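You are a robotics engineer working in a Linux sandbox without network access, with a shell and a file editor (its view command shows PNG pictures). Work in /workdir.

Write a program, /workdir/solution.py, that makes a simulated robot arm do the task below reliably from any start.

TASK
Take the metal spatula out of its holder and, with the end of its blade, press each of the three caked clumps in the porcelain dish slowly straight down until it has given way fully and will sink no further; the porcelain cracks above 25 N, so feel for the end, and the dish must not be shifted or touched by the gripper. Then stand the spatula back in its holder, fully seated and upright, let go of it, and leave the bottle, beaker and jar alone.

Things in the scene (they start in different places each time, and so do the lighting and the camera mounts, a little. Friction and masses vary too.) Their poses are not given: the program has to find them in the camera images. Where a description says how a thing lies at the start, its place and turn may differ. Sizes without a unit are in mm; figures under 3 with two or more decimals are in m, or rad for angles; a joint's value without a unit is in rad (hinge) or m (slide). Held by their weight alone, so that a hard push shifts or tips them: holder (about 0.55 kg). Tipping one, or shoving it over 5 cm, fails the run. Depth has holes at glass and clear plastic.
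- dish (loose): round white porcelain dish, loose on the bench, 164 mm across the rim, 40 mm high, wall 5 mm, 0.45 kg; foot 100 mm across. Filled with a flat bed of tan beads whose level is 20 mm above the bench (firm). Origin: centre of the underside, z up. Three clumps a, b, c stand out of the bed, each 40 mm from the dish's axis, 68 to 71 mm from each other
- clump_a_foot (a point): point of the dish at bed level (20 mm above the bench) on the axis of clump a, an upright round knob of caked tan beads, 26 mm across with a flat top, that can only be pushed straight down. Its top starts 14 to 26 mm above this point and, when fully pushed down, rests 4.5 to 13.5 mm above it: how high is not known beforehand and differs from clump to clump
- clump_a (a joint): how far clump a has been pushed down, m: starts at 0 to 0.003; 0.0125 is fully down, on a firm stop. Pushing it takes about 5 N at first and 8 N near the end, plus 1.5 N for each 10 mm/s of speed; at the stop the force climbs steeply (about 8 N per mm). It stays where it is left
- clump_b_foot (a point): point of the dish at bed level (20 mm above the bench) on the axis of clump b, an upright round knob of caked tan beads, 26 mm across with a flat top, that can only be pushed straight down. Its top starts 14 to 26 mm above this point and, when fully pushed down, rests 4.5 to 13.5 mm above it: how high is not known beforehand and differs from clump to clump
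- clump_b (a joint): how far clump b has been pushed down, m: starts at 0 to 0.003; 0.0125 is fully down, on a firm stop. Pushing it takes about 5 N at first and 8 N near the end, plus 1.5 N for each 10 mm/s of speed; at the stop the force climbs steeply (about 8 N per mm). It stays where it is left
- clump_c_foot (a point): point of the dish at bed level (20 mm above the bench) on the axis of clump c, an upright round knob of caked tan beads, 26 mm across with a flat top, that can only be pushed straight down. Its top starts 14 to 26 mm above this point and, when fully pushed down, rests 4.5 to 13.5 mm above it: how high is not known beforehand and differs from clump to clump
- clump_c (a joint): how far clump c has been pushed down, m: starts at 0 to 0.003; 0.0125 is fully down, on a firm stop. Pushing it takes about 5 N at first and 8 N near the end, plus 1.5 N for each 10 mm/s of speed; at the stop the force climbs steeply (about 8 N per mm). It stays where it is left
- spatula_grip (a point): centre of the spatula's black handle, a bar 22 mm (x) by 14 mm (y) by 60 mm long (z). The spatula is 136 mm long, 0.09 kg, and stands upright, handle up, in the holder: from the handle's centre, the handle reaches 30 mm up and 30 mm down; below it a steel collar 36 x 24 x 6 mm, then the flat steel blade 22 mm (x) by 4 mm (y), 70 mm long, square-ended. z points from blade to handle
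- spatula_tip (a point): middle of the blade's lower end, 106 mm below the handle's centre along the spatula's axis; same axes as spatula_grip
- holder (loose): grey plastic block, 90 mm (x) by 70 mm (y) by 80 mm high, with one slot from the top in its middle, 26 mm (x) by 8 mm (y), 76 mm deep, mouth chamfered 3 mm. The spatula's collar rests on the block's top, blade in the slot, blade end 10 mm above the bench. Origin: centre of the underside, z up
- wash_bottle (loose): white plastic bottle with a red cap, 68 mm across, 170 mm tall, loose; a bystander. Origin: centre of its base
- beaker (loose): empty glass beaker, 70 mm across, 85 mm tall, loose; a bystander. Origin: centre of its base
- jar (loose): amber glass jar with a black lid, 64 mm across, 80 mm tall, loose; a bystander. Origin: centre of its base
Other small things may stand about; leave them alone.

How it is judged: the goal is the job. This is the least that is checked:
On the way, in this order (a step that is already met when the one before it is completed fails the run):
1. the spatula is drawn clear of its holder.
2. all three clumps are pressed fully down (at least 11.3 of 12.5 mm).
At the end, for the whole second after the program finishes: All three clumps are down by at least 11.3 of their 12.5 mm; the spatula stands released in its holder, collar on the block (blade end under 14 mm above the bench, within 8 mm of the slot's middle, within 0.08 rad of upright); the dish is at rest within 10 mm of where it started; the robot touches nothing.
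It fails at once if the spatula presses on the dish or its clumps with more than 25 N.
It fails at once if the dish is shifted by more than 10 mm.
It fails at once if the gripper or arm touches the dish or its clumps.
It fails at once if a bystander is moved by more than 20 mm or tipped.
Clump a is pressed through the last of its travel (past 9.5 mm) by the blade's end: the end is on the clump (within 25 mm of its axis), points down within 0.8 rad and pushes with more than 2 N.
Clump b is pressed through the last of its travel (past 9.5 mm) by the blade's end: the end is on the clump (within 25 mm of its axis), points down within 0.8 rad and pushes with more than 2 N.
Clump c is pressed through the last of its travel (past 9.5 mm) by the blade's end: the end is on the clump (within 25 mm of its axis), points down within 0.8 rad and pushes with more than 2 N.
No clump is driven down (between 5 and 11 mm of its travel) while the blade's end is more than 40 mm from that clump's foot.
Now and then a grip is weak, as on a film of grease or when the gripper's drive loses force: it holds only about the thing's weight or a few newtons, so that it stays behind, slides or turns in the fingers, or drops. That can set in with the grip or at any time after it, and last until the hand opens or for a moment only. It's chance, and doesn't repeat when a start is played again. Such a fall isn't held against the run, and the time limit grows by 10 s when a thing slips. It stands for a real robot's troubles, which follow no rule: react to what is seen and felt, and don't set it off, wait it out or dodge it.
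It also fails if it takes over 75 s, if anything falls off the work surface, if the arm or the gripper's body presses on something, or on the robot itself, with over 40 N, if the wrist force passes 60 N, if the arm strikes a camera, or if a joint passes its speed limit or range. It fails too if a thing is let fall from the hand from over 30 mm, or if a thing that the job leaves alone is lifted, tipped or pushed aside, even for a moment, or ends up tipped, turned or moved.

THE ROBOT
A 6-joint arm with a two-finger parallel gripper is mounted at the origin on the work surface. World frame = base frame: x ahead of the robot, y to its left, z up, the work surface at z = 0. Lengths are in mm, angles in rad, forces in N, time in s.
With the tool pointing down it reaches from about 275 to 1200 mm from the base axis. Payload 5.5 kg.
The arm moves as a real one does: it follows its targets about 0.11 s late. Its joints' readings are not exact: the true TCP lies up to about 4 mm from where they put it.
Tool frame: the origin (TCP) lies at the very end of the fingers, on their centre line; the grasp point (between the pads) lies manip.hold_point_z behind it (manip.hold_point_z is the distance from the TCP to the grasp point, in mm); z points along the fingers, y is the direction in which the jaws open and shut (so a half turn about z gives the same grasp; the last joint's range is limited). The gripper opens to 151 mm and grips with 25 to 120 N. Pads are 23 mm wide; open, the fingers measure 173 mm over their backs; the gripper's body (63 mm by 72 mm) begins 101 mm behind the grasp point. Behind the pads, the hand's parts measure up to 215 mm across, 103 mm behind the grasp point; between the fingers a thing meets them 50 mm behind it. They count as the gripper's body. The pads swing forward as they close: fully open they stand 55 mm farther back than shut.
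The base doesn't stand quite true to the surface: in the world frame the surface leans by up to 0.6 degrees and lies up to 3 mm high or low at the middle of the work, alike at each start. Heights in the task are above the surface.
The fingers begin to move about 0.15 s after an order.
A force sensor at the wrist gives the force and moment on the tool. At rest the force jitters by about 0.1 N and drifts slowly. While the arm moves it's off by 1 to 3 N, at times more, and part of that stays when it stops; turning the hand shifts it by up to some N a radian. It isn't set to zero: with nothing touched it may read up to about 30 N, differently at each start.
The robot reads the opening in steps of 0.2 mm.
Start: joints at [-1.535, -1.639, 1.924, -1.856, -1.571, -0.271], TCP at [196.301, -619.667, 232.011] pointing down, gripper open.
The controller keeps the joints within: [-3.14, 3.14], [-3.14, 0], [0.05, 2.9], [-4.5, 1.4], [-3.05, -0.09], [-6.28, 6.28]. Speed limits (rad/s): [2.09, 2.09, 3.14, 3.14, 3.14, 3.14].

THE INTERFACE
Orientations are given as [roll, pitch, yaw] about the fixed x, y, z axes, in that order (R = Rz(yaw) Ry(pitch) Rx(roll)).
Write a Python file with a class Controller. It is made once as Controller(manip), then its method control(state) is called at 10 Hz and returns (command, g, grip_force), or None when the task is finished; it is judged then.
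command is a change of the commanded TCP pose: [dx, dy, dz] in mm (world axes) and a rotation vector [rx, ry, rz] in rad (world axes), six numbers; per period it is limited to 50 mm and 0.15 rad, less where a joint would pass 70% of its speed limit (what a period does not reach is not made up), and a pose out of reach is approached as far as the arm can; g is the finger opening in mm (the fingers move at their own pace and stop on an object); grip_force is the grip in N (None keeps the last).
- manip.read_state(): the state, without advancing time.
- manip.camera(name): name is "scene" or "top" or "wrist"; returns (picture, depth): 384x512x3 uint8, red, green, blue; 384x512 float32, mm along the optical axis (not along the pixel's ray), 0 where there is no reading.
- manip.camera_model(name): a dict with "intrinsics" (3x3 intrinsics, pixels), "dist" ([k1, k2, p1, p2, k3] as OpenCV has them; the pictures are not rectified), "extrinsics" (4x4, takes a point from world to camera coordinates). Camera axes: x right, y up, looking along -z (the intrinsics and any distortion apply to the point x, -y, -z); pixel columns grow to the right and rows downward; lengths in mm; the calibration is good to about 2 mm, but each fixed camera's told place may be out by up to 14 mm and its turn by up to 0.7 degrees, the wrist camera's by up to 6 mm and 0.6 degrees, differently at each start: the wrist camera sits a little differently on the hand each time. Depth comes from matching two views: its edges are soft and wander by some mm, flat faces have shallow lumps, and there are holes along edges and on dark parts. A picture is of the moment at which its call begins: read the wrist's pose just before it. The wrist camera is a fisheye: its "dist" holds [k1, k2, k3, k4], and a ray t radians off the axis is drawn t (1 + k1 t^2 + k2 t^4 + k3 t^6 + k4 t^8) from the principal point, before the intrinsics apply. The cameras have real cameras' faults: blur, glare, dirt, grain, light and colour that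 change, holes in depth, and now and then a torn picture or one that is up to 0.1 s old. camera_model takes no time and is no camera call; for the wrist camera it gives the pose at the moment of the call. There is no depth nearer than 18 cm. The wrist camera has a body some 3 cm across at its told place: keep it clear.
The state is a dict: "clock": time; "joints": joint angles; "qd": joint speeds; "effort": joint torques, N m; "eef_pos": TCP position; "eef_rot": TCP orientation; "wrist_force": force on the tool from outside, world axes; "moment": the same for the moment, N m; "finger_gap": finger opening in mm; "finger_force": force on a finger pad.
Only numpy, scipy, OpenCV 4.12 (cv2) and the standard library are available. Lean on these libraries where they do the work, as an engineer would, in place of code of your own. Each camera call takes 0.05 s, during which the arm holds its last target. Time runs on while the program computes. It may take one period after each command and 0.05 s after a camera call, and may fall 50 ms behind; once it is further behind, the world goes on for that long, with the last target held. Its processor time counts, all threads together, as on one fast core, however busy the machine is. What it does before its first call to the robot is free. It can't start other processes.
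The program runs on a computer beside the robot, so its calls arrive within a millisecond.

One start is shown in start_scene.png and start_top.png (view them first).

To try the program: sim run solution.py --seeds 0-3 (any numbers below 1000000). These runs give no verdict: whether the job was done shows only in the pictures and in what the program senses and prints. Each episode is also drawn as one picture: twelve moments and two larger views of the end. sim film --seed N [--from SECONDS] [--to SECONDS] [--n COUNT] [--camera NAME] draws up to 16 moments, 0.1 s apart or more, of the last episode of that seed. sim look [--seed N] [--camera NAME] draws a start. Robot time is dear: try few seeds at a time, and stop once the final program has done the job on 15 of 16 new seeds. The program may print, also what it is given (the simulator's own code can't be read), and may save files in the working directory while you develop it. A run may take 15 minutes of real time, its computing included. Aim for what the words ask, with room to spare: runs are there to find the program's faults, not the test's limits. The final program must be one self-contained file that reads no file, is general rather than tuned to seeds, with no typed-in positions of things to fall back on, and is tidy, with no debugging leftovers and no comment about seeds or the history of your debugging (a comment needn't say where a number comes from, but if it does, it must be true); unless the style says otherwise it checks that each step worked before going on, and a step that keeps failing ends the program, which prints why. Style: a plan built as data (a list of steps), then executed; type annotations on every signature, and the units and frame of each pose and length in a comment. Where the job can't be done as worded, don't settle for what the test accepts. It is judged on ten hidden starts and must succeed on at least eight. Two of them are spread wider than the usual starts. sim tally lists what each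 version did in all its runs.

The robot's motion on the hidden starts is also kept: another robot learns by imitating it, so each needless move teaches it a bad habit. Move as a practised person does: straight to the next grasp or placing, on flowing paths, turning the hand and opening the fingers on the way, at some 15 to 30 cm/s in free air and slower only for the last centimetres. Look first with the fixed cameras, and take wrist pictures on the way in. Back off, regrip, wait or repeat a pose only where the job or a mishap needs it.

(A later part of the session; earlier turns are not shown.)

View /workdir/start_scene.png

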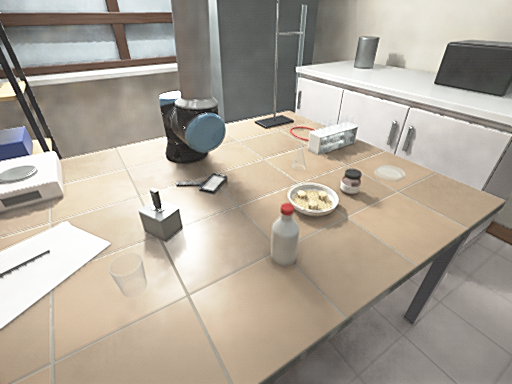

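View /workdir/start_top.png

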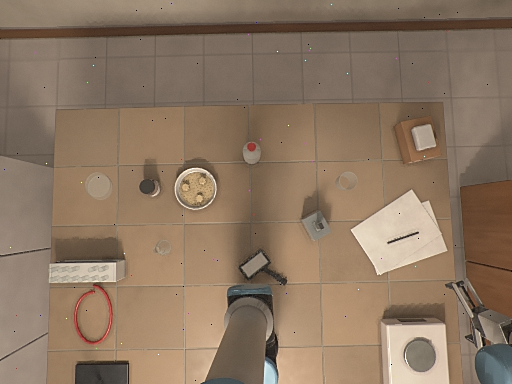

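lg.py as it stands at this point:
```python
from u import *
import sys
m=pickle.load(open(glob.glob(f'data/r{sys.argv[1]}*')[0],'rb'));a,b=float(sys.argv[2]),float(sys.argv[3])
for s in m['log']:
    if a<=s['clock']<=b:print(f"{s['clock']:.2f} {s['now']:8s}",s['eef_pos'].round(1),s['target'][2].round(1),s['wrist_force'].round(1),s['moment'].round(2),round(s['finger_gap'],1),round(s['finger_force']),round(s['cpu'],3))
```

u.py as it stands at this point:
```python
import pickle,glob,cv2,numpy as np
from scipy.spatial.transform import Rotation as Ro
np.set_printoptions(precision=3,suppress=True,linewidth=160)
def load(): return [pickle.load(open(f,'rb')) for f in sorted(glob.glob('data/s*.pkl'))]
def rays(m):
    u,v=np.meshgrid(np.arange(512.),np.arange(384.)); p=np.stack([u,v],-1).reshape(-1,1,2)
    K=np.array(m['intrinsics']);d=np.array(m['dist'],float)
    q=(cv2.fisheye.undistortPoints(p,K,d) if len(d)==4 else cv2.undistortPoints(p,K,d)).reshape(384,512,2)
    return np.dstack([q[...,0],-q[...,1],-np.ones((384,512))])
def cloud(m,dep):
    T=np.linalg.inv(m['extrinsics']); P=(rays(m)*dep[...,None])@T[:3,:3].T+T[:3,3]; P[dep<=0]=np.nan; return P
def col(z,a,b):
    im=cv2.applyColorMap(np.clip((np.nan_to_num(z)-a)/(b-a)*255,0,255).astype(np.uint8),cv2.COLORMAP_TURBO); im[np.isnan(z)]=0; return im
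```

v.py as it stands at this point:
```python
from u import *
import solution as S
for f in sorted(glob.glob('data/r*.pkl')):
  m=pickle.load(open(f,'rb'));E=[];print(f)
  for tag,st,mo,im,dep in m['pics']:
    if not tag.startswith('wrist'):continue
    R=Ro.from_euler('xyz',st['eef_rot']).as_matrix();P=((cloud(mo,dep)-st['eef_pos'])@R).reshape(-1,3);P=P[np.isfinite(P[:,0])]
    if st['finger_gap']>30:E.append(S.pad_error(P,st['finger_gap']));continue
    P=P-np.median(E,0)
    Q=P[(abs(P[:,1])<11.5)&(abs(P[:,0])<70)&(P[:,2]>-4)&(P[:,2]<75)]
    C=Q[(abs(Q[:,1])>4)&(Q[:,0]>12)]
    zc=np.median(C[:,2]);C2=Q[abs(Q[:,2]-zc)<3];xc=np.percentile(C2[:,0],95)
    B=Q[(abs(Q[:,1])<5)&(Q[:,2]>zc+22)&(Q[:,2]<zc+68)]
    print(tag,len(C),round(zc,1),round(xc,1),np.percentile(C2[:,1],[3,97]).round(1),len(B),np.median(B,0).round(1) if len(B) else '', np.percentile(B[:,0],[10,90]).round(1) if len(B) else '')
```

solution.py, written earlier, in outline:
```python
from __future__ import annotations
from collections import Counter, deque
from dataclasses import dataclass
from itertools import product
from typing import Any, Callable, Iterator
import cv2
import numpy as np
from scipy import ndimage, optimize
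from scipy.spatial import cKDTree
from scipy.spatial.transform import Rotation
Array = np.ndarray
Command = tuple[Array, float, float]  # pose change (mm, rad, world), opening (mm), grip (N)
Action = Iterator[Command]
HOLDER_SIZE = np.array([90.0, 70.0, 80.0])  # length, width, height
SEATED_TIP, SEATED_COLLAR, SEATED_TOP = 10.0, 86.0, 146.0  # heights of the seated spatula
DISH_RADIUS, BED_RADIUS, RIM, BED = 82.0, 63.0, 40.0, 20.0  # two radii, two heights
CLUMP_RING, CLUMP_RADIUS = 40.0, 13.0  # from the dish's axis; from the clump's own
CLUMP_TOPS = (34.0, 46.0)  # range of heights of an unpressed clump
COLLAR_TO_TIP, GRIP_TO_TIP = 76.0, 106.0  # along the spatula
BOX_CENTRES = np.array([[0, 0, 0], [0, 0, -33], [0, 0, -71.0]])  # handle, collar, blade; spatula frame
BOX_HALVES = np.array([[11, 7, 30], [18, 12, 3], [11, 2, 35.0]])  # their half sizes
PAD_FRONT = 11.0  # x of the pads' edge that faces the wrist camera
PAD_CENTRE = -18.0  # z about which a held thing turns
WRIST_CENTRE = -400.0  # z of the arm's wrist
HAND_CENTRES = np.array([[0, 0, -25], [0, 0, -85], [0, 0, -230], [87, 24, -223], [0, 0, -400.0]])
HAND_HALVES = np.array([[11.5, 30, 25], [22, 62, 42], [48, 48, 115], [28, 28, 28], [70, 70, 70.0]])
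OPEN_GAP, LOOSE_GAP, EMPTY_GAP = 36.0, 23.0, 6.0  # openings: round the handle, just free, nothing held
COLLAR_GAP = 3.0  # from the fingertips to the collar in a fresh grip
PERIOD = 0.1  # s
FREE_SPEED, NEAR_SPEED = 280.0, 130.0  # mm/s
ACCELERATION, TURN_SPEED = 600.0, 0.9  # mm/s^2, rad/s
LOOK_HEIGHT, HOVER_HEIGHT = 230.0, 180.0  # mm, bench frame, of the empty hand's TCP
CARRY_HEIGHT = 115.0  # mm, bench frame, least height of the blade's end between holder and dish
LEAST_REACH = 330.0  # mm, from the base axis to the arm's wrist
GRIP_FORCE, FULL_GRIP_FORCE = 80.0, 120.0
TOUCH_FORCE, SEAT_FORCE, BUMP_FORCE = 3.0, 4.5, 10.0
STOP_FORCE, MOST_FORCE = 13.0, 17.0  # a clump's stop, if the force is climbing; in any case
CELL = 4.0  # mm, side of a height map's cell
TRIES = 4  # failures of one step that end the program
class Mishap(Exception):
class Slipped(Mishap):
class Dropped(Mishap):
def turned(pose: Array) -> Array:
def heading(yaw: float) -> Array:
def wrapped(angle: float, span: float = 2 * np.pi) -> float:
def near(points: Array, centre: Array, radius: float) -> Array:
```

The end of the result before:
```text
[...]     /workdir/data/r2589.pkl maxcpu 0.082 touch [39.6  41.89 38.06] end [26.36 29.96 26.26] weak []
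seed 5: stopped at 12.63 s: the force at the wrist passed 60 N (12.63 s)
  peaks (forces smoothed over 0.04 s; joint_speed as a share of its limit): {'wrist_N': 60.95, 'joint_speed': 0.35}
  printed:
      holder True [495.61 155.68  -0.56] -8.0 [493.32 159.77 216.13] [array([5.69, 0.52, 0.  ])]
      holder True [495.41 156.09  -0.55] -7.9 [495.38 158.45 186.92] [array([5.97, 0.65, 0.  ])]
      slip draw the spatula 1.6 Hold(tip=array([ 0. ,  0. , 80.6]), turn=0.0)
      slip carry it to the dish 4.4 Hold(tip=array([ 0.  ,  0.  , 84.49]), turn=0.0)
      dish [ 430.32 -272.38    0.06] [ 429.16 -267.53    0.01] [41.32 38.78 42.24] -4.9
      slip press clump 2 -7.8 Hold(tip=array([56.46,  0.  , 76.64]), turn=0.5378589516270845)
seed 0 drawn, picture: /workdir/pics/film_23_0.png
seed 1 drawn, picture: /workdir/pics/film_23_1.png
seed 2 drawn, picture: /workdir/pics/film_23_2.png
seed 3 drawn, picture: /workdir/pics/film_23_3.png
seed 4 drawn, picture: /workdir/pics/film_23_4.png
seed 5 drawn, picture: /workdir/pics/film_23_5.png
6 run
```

```bash
cd /workdir; sim film --seed 5 --from 6.5 --to 12.6 --n 16 --camera wrist; ls pics; python3 lg.py 2589 3.5 5.4; python3 lg.py 2589 21 25
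```

View /workdir/pics/film_23_5.png

```text
picture: /workdir/pics/part_0_5.png
a.png
all_scene.png
all_top.png
all_wrist.png
b.png
film_13_0.png
film_13_1.png
film_13_2.png
film_17_0.png
film_17_1.png
film_17_2.png
film_17_3.png
film_23_0.png
film_23_1.png
film_23_2.png
film_23_3.png
film_23_4.png
film_23_5.png
h.png
part_0_5.png
w.png
3.50 reach for the spatula [ 559.5 -239.3  110.6] 86.8 [-3.9 -0.8 -1.4] [-0.03  0.1   0.  ] 36.1 0 0.0
3.60 reach for the spatula [ 559.5 -239.3   98.2] 83.6 [-3.2 -0.2 -1.8] [-0.03  0.1  -0.  ] 36.1 0 0.0
3.70 grip the handle [ 559.2 -239.1   88.6] 83.6 [-4.2 -1.  -2.5] [-0.03  0.13 -0.  ] 36.1 0 0.0
3.80 grip the handle [ 559.2 -239.1   84.4] 83.6 [-4.1 -1.1 -2.1] [-0.03  0.11  0.  ] 36.1 0 0.0
3.90 grip the handle [ 559.3 -239.2   83.7] 83.6 [-4.  -0.9 -1.8] [-0.05  0.09 -0.  ] 29.6 0 0.0
4.00 grip the handle [ 560.1 -239.9   84.5] 83.6 [-1.7  5.7 12.9] [ 2.53 -0.67  0.02] 13.9 13 0.0
4.10 grip the handle [ 560.6 -240.2   85.1] 83.6 [-5.3  0.3 16.3] [0.32 0.63 0.  ] 11.2 85 0.0
4.20 draw the spatula [ 560.6 -240.2   85.1] 88.0 [-5.2  0.4 16.3] [0.3  0.6  0.01] 11.2 85 0.001
4.30 draw the spatula [ 560.2 -239.9   85.4] 101.1 [-3.4 -1.6 -2.4] [-0.16 -0.02  0.  ] 11.2 82 0.0
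4.40 draw the spatula [ 559.1 -239.    89. ] 118.6 [-4.3 -1.  -4.1] [-0.    0.14  0.  ] 11.2 82 0.0
4.50 draw the spatula [ 559.1 -239.   100.7] 136.1 [-3.8 -1.  -3.8] [-0.03  0.11 -0.01] 11.2 82 0.0
4.60 draw the spatula [ 559.4 -239.2  117.1] 153.6 [-3.9 -1.1 -3.3] [-0.05  0.09  0.  ] 11.2 82 0.0
4.70 draw the spatula [ 559.5 -239.3  134.6] 171.1 [-3.5 -1.3 -2.4] [-0.05  0.11 -0.  ] 11.2 82 0.0
4.80 draw the spatula [ 559.6 -239.3  152.1] 184.2 [-3.5 -1.7 -1.7] [-0.04  0.1  -0.  ] 11.2 82 0.001
4.90 carry it to the dish [ 559.6 -239.4  168.9] 188.6 [-3.2 -1.  -1.9] [-0.05  0.08  0.  ] 11.2 82 0.034
5.05 carry it to the dish [ 559.8 -239.1  184. ] 188.6 [-3.7 -1.  -2.5] [-0.1   0.11 -0.01] 11.2 82 0.001
5.15 carry it to the dish [ 559.7 -236.   187.6] 188.6 [-4.  -1.4 -1.8] [-0.25  0.1   0.  ] 11.2 82 0.0
5.25 carry it to the dish [ 559.9 -226.9  188.5] 188.6 [-3.3 -2.8 -2.7] [-0.34  0.11 -0.01] 11.2 82 0.0
5.35 carry it to the dish [ 560.4 -209.5  188.5] 188.6 [-4.8 -2.9 -2.8] [-0.29  0.1   0.  ] 11.2 82 0.0
21.05 seat it  [ 559.5 -239.3  148.7] 133.2 [-4.  -1.3 -1.8] [-0.04  0.1  -0.  ] 11.2 82 0.0
21.15 seat it  [ 559.6 -239.4  143. ] 122.2 [-4.2 -1.2 -0.6] [-0.04  0.1  -0.01] 11.2 82 0.0
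21.25 seat it  [ 559.6 -239.3  133.7] 111.2 [-4.4 -0.8 -1.5] [-0.04  0.1   0.  ] 11.2 82 0.0
21.35 seat it  [ 559.5 -239.3  123. ] 101.2 [-3.7 -0.8 -2.3] [-0.04  0.11 -0.  ] 11.2 82 0.0
21.45 seat it  [ 559.4 -239.2  112.1] 95.2 [-3.7 -1.  -2.3] [-0.03  0.12 -0.01] 11.2 82 0.0
21.55 seat it  [ 559.3 -239.2  102.5] 91.6 [-4.5 -0.9 -2.8] [-0.03  0.13  0.  ] 11.2 82 0.0
21.65 seat it  [ 559.3 -239.1   96. ] 89.4 [-3.8 -0.9 -2.5] [-0.04  0.11  0.01] 11.2 82 0.0
21.75 seat it  [ 559.3 -239.1   92.1] 88.1 [-4.4 -1.  -2.5] [-0.04  0.11  0.01] 11.2 82 0.0
21.85 seat it  [ 559.3 -239.2   89.7] 87.3 [-4.4 -0.9 -2.4] [-0.04  0.12  0.  ] 11.2 82 0.0
21.95 seat it  [ 559.3 -239.2   88.3] 86.5 [-4.3 -1.1 -2. ] [-0.04  0.11  0.01] 11.2 82 0.0
22.05 seat it  [ 559.4 -239.2   87.3] 85.7 [-3.7 -0.7 -1.9] [-0.03  0.11 -0.  ] 11.2 82 0.001
22.15 seat it  [ 559.4 -239.2   86.5] 84.9 [-3.7 -1.  -2.2] [-0.05  0.11  0.01] 11.2 82 0.001
22.25 seat it  [ 559.4 -239.2   85.8] 84.1 [-3.7 -0.6 -2.2] [-0.04  0.11 -0.  ] 11.2 82 0.0
22.35 let go   [ 559.7 -239.4   85.3] 85.6 [-5.2  0.7  7.6] [ 0.48  0.72 -0.01] 11.2 83 0.0
22.45 let go   [ 559.9 -239.7   85.3] 85.6 [-4.3 -0.   5. ] [0.14 0.26 0.01] 11.2 83 0.0
22.55 let go   [ 559.5 -239.3   85.4] 85.6 [-4.  -1.  -1.3] [-0.02  0.11 -0.01] 17.4 0 0.001
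22.65 let go   [ 559.5 -239.3   85.6] 89.8 [-4.  -1.  -1.6] [-0.03  0.11 -0.  ] 33.5 0 0.0
22.75 let go   [ 559.3 -239.2   86.3] 102.6 [-4.4 -0.8 -2. ] [-0.03  0.12 -0.  ] 36.1 0 0.0
22.85 let go   [ 559.2 -239.    90.8] 119.6 [-4.7 -1.3 -3.3] [-0.03  0.13  0.  ] 36.1 0 0.0
22.95 let go   [ 559.2 -239.1  102.3] 136.6 [-3.4 -1.1 -3.3] [-0.03  0.11  0.01] 36.1 0 0.0
23.05 let go   [ 559.4 -239.2  118.2] 153.6 [-4.  -1.  -1.5] [-0.05  0.09 -0.  ] 36.1 0 0.001
23.15 let go   [ 559.6 -239.4  135.2] 166.3 [-3.7 -1.2 -1.8] [-0.04  0.1  -0.01] 36.1 0 0.0
23.25 let go   [ 559.7 -239.5  151.6] 170.6 [-4.  -0.7 -0.7] [-0.05  0.11  0.  ] 36.1 0 0.001
23.35 let go   [ 559.8 -239.6  164.1] 170.6 [-3.4 -0.5 -0.2] [-0.05  0.08 -0.  ] 36.1 0 0.0
23.45 let go   [ 559.7 -239.5  169.5] 170.6 [-3.8 -1.2 -0.6] [-0.04  0.09 -0.  ] 36.1 0 0.0
23.55 check the spatula [ 559.6 -239.4  170.6] 170.6 [-3.8 -1.  -1.6] [-0.04  0.1  -0.  ] 36.1 0 0.04
```

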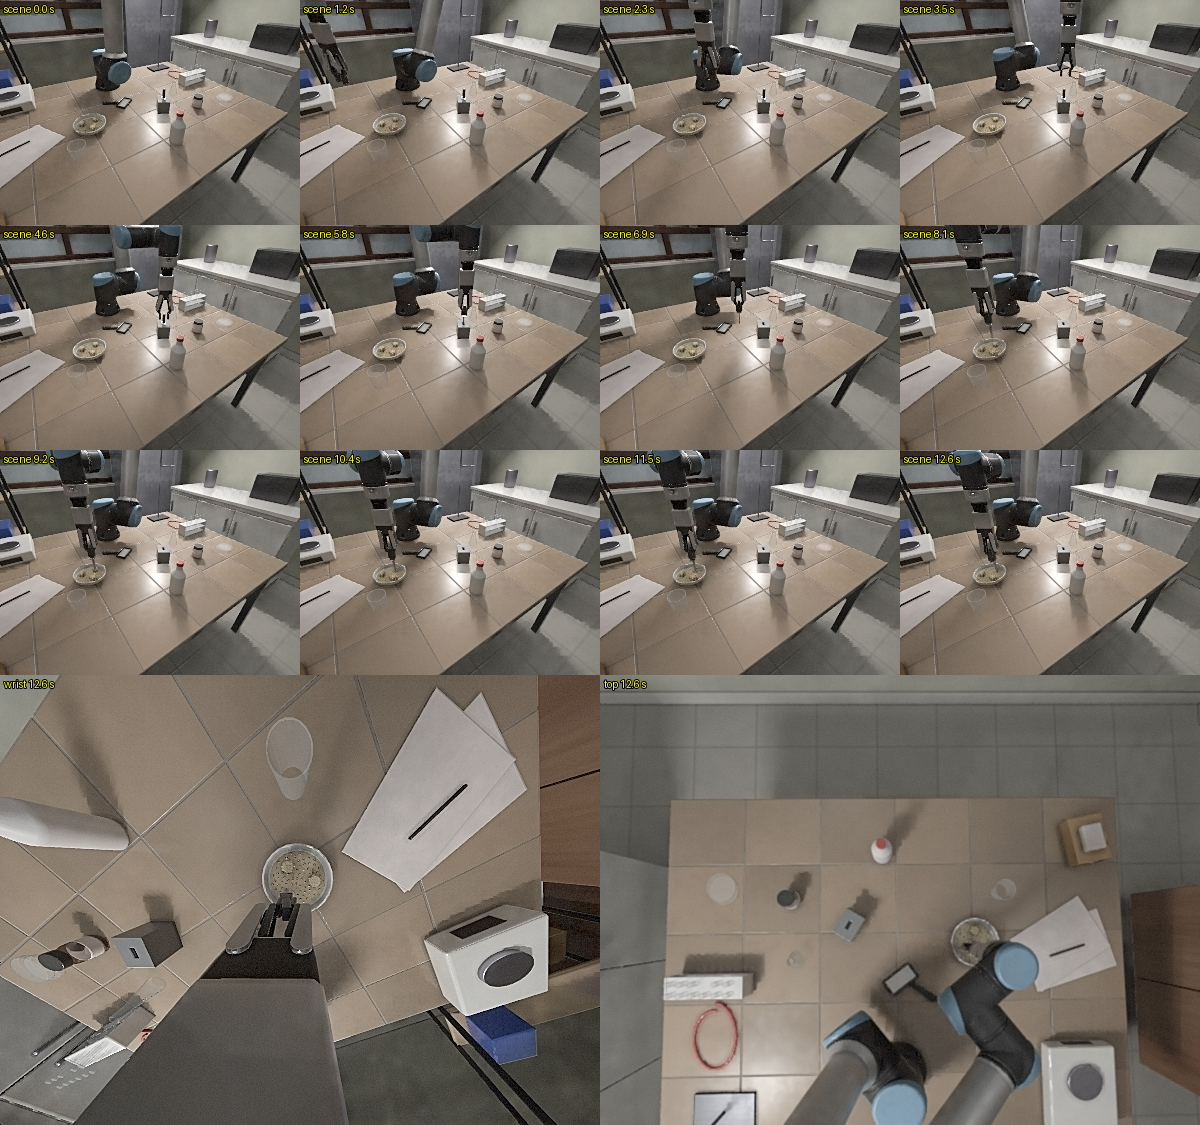

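View /workdir/pics/part_0_5.png

```bash
cd /workdir; cat > v.py <<'E'
from u import *
import solution as S
t=[]
for f in sorted(glob.glob('data/r*.pkl')):
  m=pickle.load(open(f,'rb'));off=np.median(m['mem']['pad_offsets'],0);print(f,m['mem']['holder'],off)
  A=[]
  for tag,st,mo,im,dep in m['pics'][1:4]:
    R=Ro.from_euler('xyz',st['eef_rot']).as_matrix();P=((cloud(mo,dep)-st['eef_pos'])@R).reshape(-1,3);P=P[np.isfinite(P[:,0])]-off
    Q=P[(abs(P[:,0])<40)&(abs(P[:,1])<70)&(P[:,2]>-90)&(P[:,2]<15)];A.append(Q)
    F=Q[(abs(abs(Q[:,1])-22)<3)&(abs(Q[:,0]-11)<3)]
    sh=Q[(Q[:,2]<-40)&(Q[:,2]>-65)&(abs(Q[:,0])<7)&(Q[:,1]<-22)&(Q[:,1]>-32)]
    print('   tip',np.percentile(F[:,2],[90,97,100]).round(1),'shoulder',len(sh),np.median(sh[:,2]).round(1))
  Q=np.vstack(A);im=np.zeros((420,900,3),np.uint8)
  for x,y,z in Q:
    cv2.circle(im,(int(280+y*4),int((z+90)*4)),1,(0,int(128+x*6),255),-1);cv2.circle(im,(int(730+x*4),int((z+90)*4)),1,(255,255,0) if y>0 else (0,255,255),-1)
  cv2.line(im,(0,360),(900,360),(90,90,90));cv2.line(im,(0,160),(900,160),(90,90,90));t.append(im)
t.append(t[0]*0)
cv2.imwrite('pics/a.png',np.vstack([np.hstack(t[i:i+2]) for i in(0,2,4)]))
E
python3 v.py
```

View /workdir/pics/a.png

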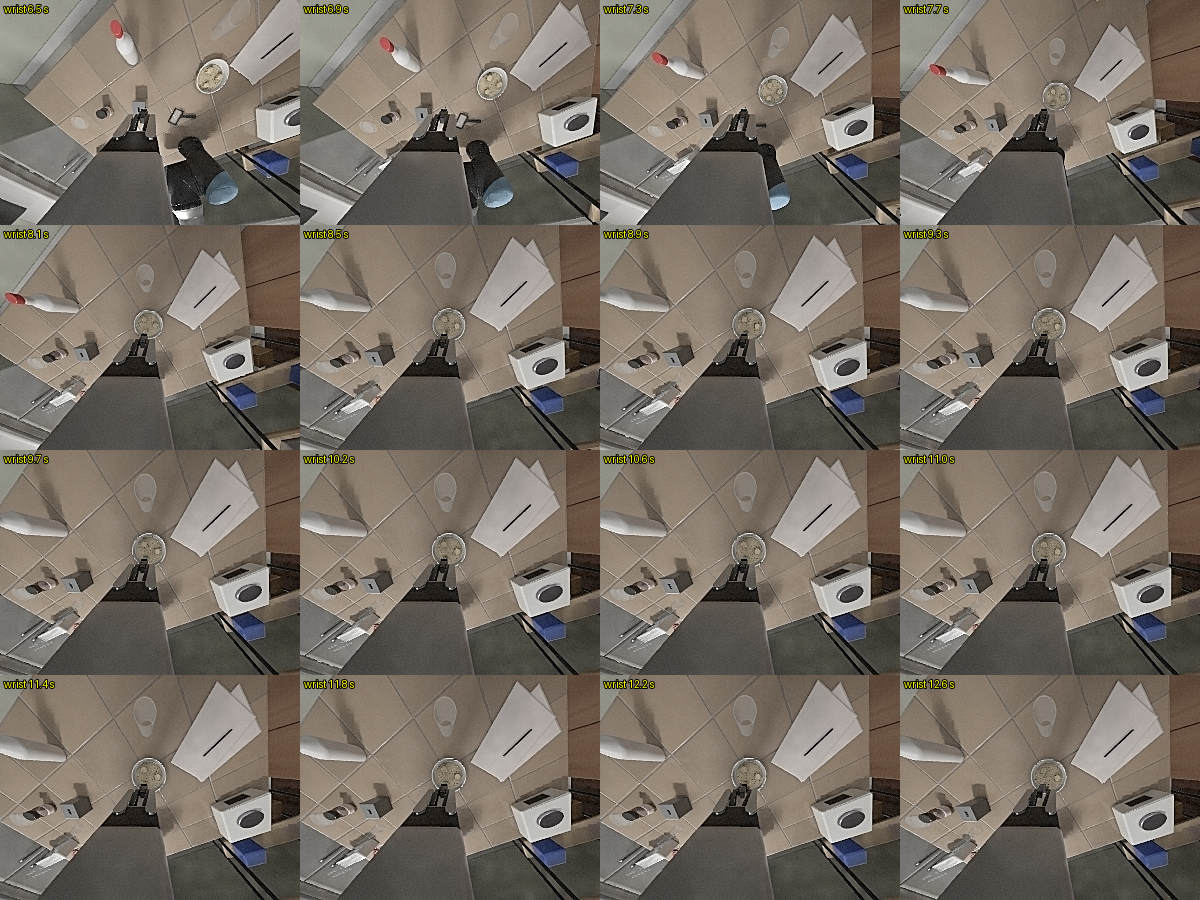

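```text
data/r0cd5.pkl [596.619 239.836  -0.104] [ 0.19  -4.848  0.   ]
   tip [-14.6 -10.6  -5.8] shoulder 88 -49.3
   tip [-13.5  -9.9  -5.5] shoulder 52 -49.1
   tip [-14.2 -10.    0.6] shoulder 40 -48.5
data/r2589.pkl [ 560.118 -239.552   -0.375] [ 3.004 -1.037  0.   ]
   tip [-7.7 -3.5 -0.9] shoulder 50 -43.2
   tip [-7.7 -4.4  9.6] shoulder 62 -42.8
   tip [-8.9 -4.5  1.5] shoulder 62 -42.5
data/r83ef.pkl [ 623.694 -115.073   -0.518] [-2.075  0.501  0.   ]
   tip [-12.2  -6.6   2.9] shoulder 78 -46.0
   tip [-11.6  -4.6  -2. ] shoulder 80 -45.8
   tip [-11.7  -7.2  -3. ] shoulder 79 -45.7
data/rfd82.pkl [582.059  72.001  -0.415] [ 2.784 -0.838  0.   ]
   tip [-14.2 -10.5  -2.9] shoulder 75 -50.6
   tip [-14.8 -11.6  -4.9] shoulder 74 -50.8
   tip [-15.1 -11.8  -4.8] shoulder 74 -50.8
data/rfdd8.pkl [ 570.37  -175.167    0.289] [-0.703  0.693  0.   ]
   tip [-13.7 -10.2   0. ] shoulder 77 -48.8
   tip [-14.1  -9.1  -3.4] shoulder 74 -49.5
   tip [-14.3 -11.   -5.7] shoulder 70 -49.4
```

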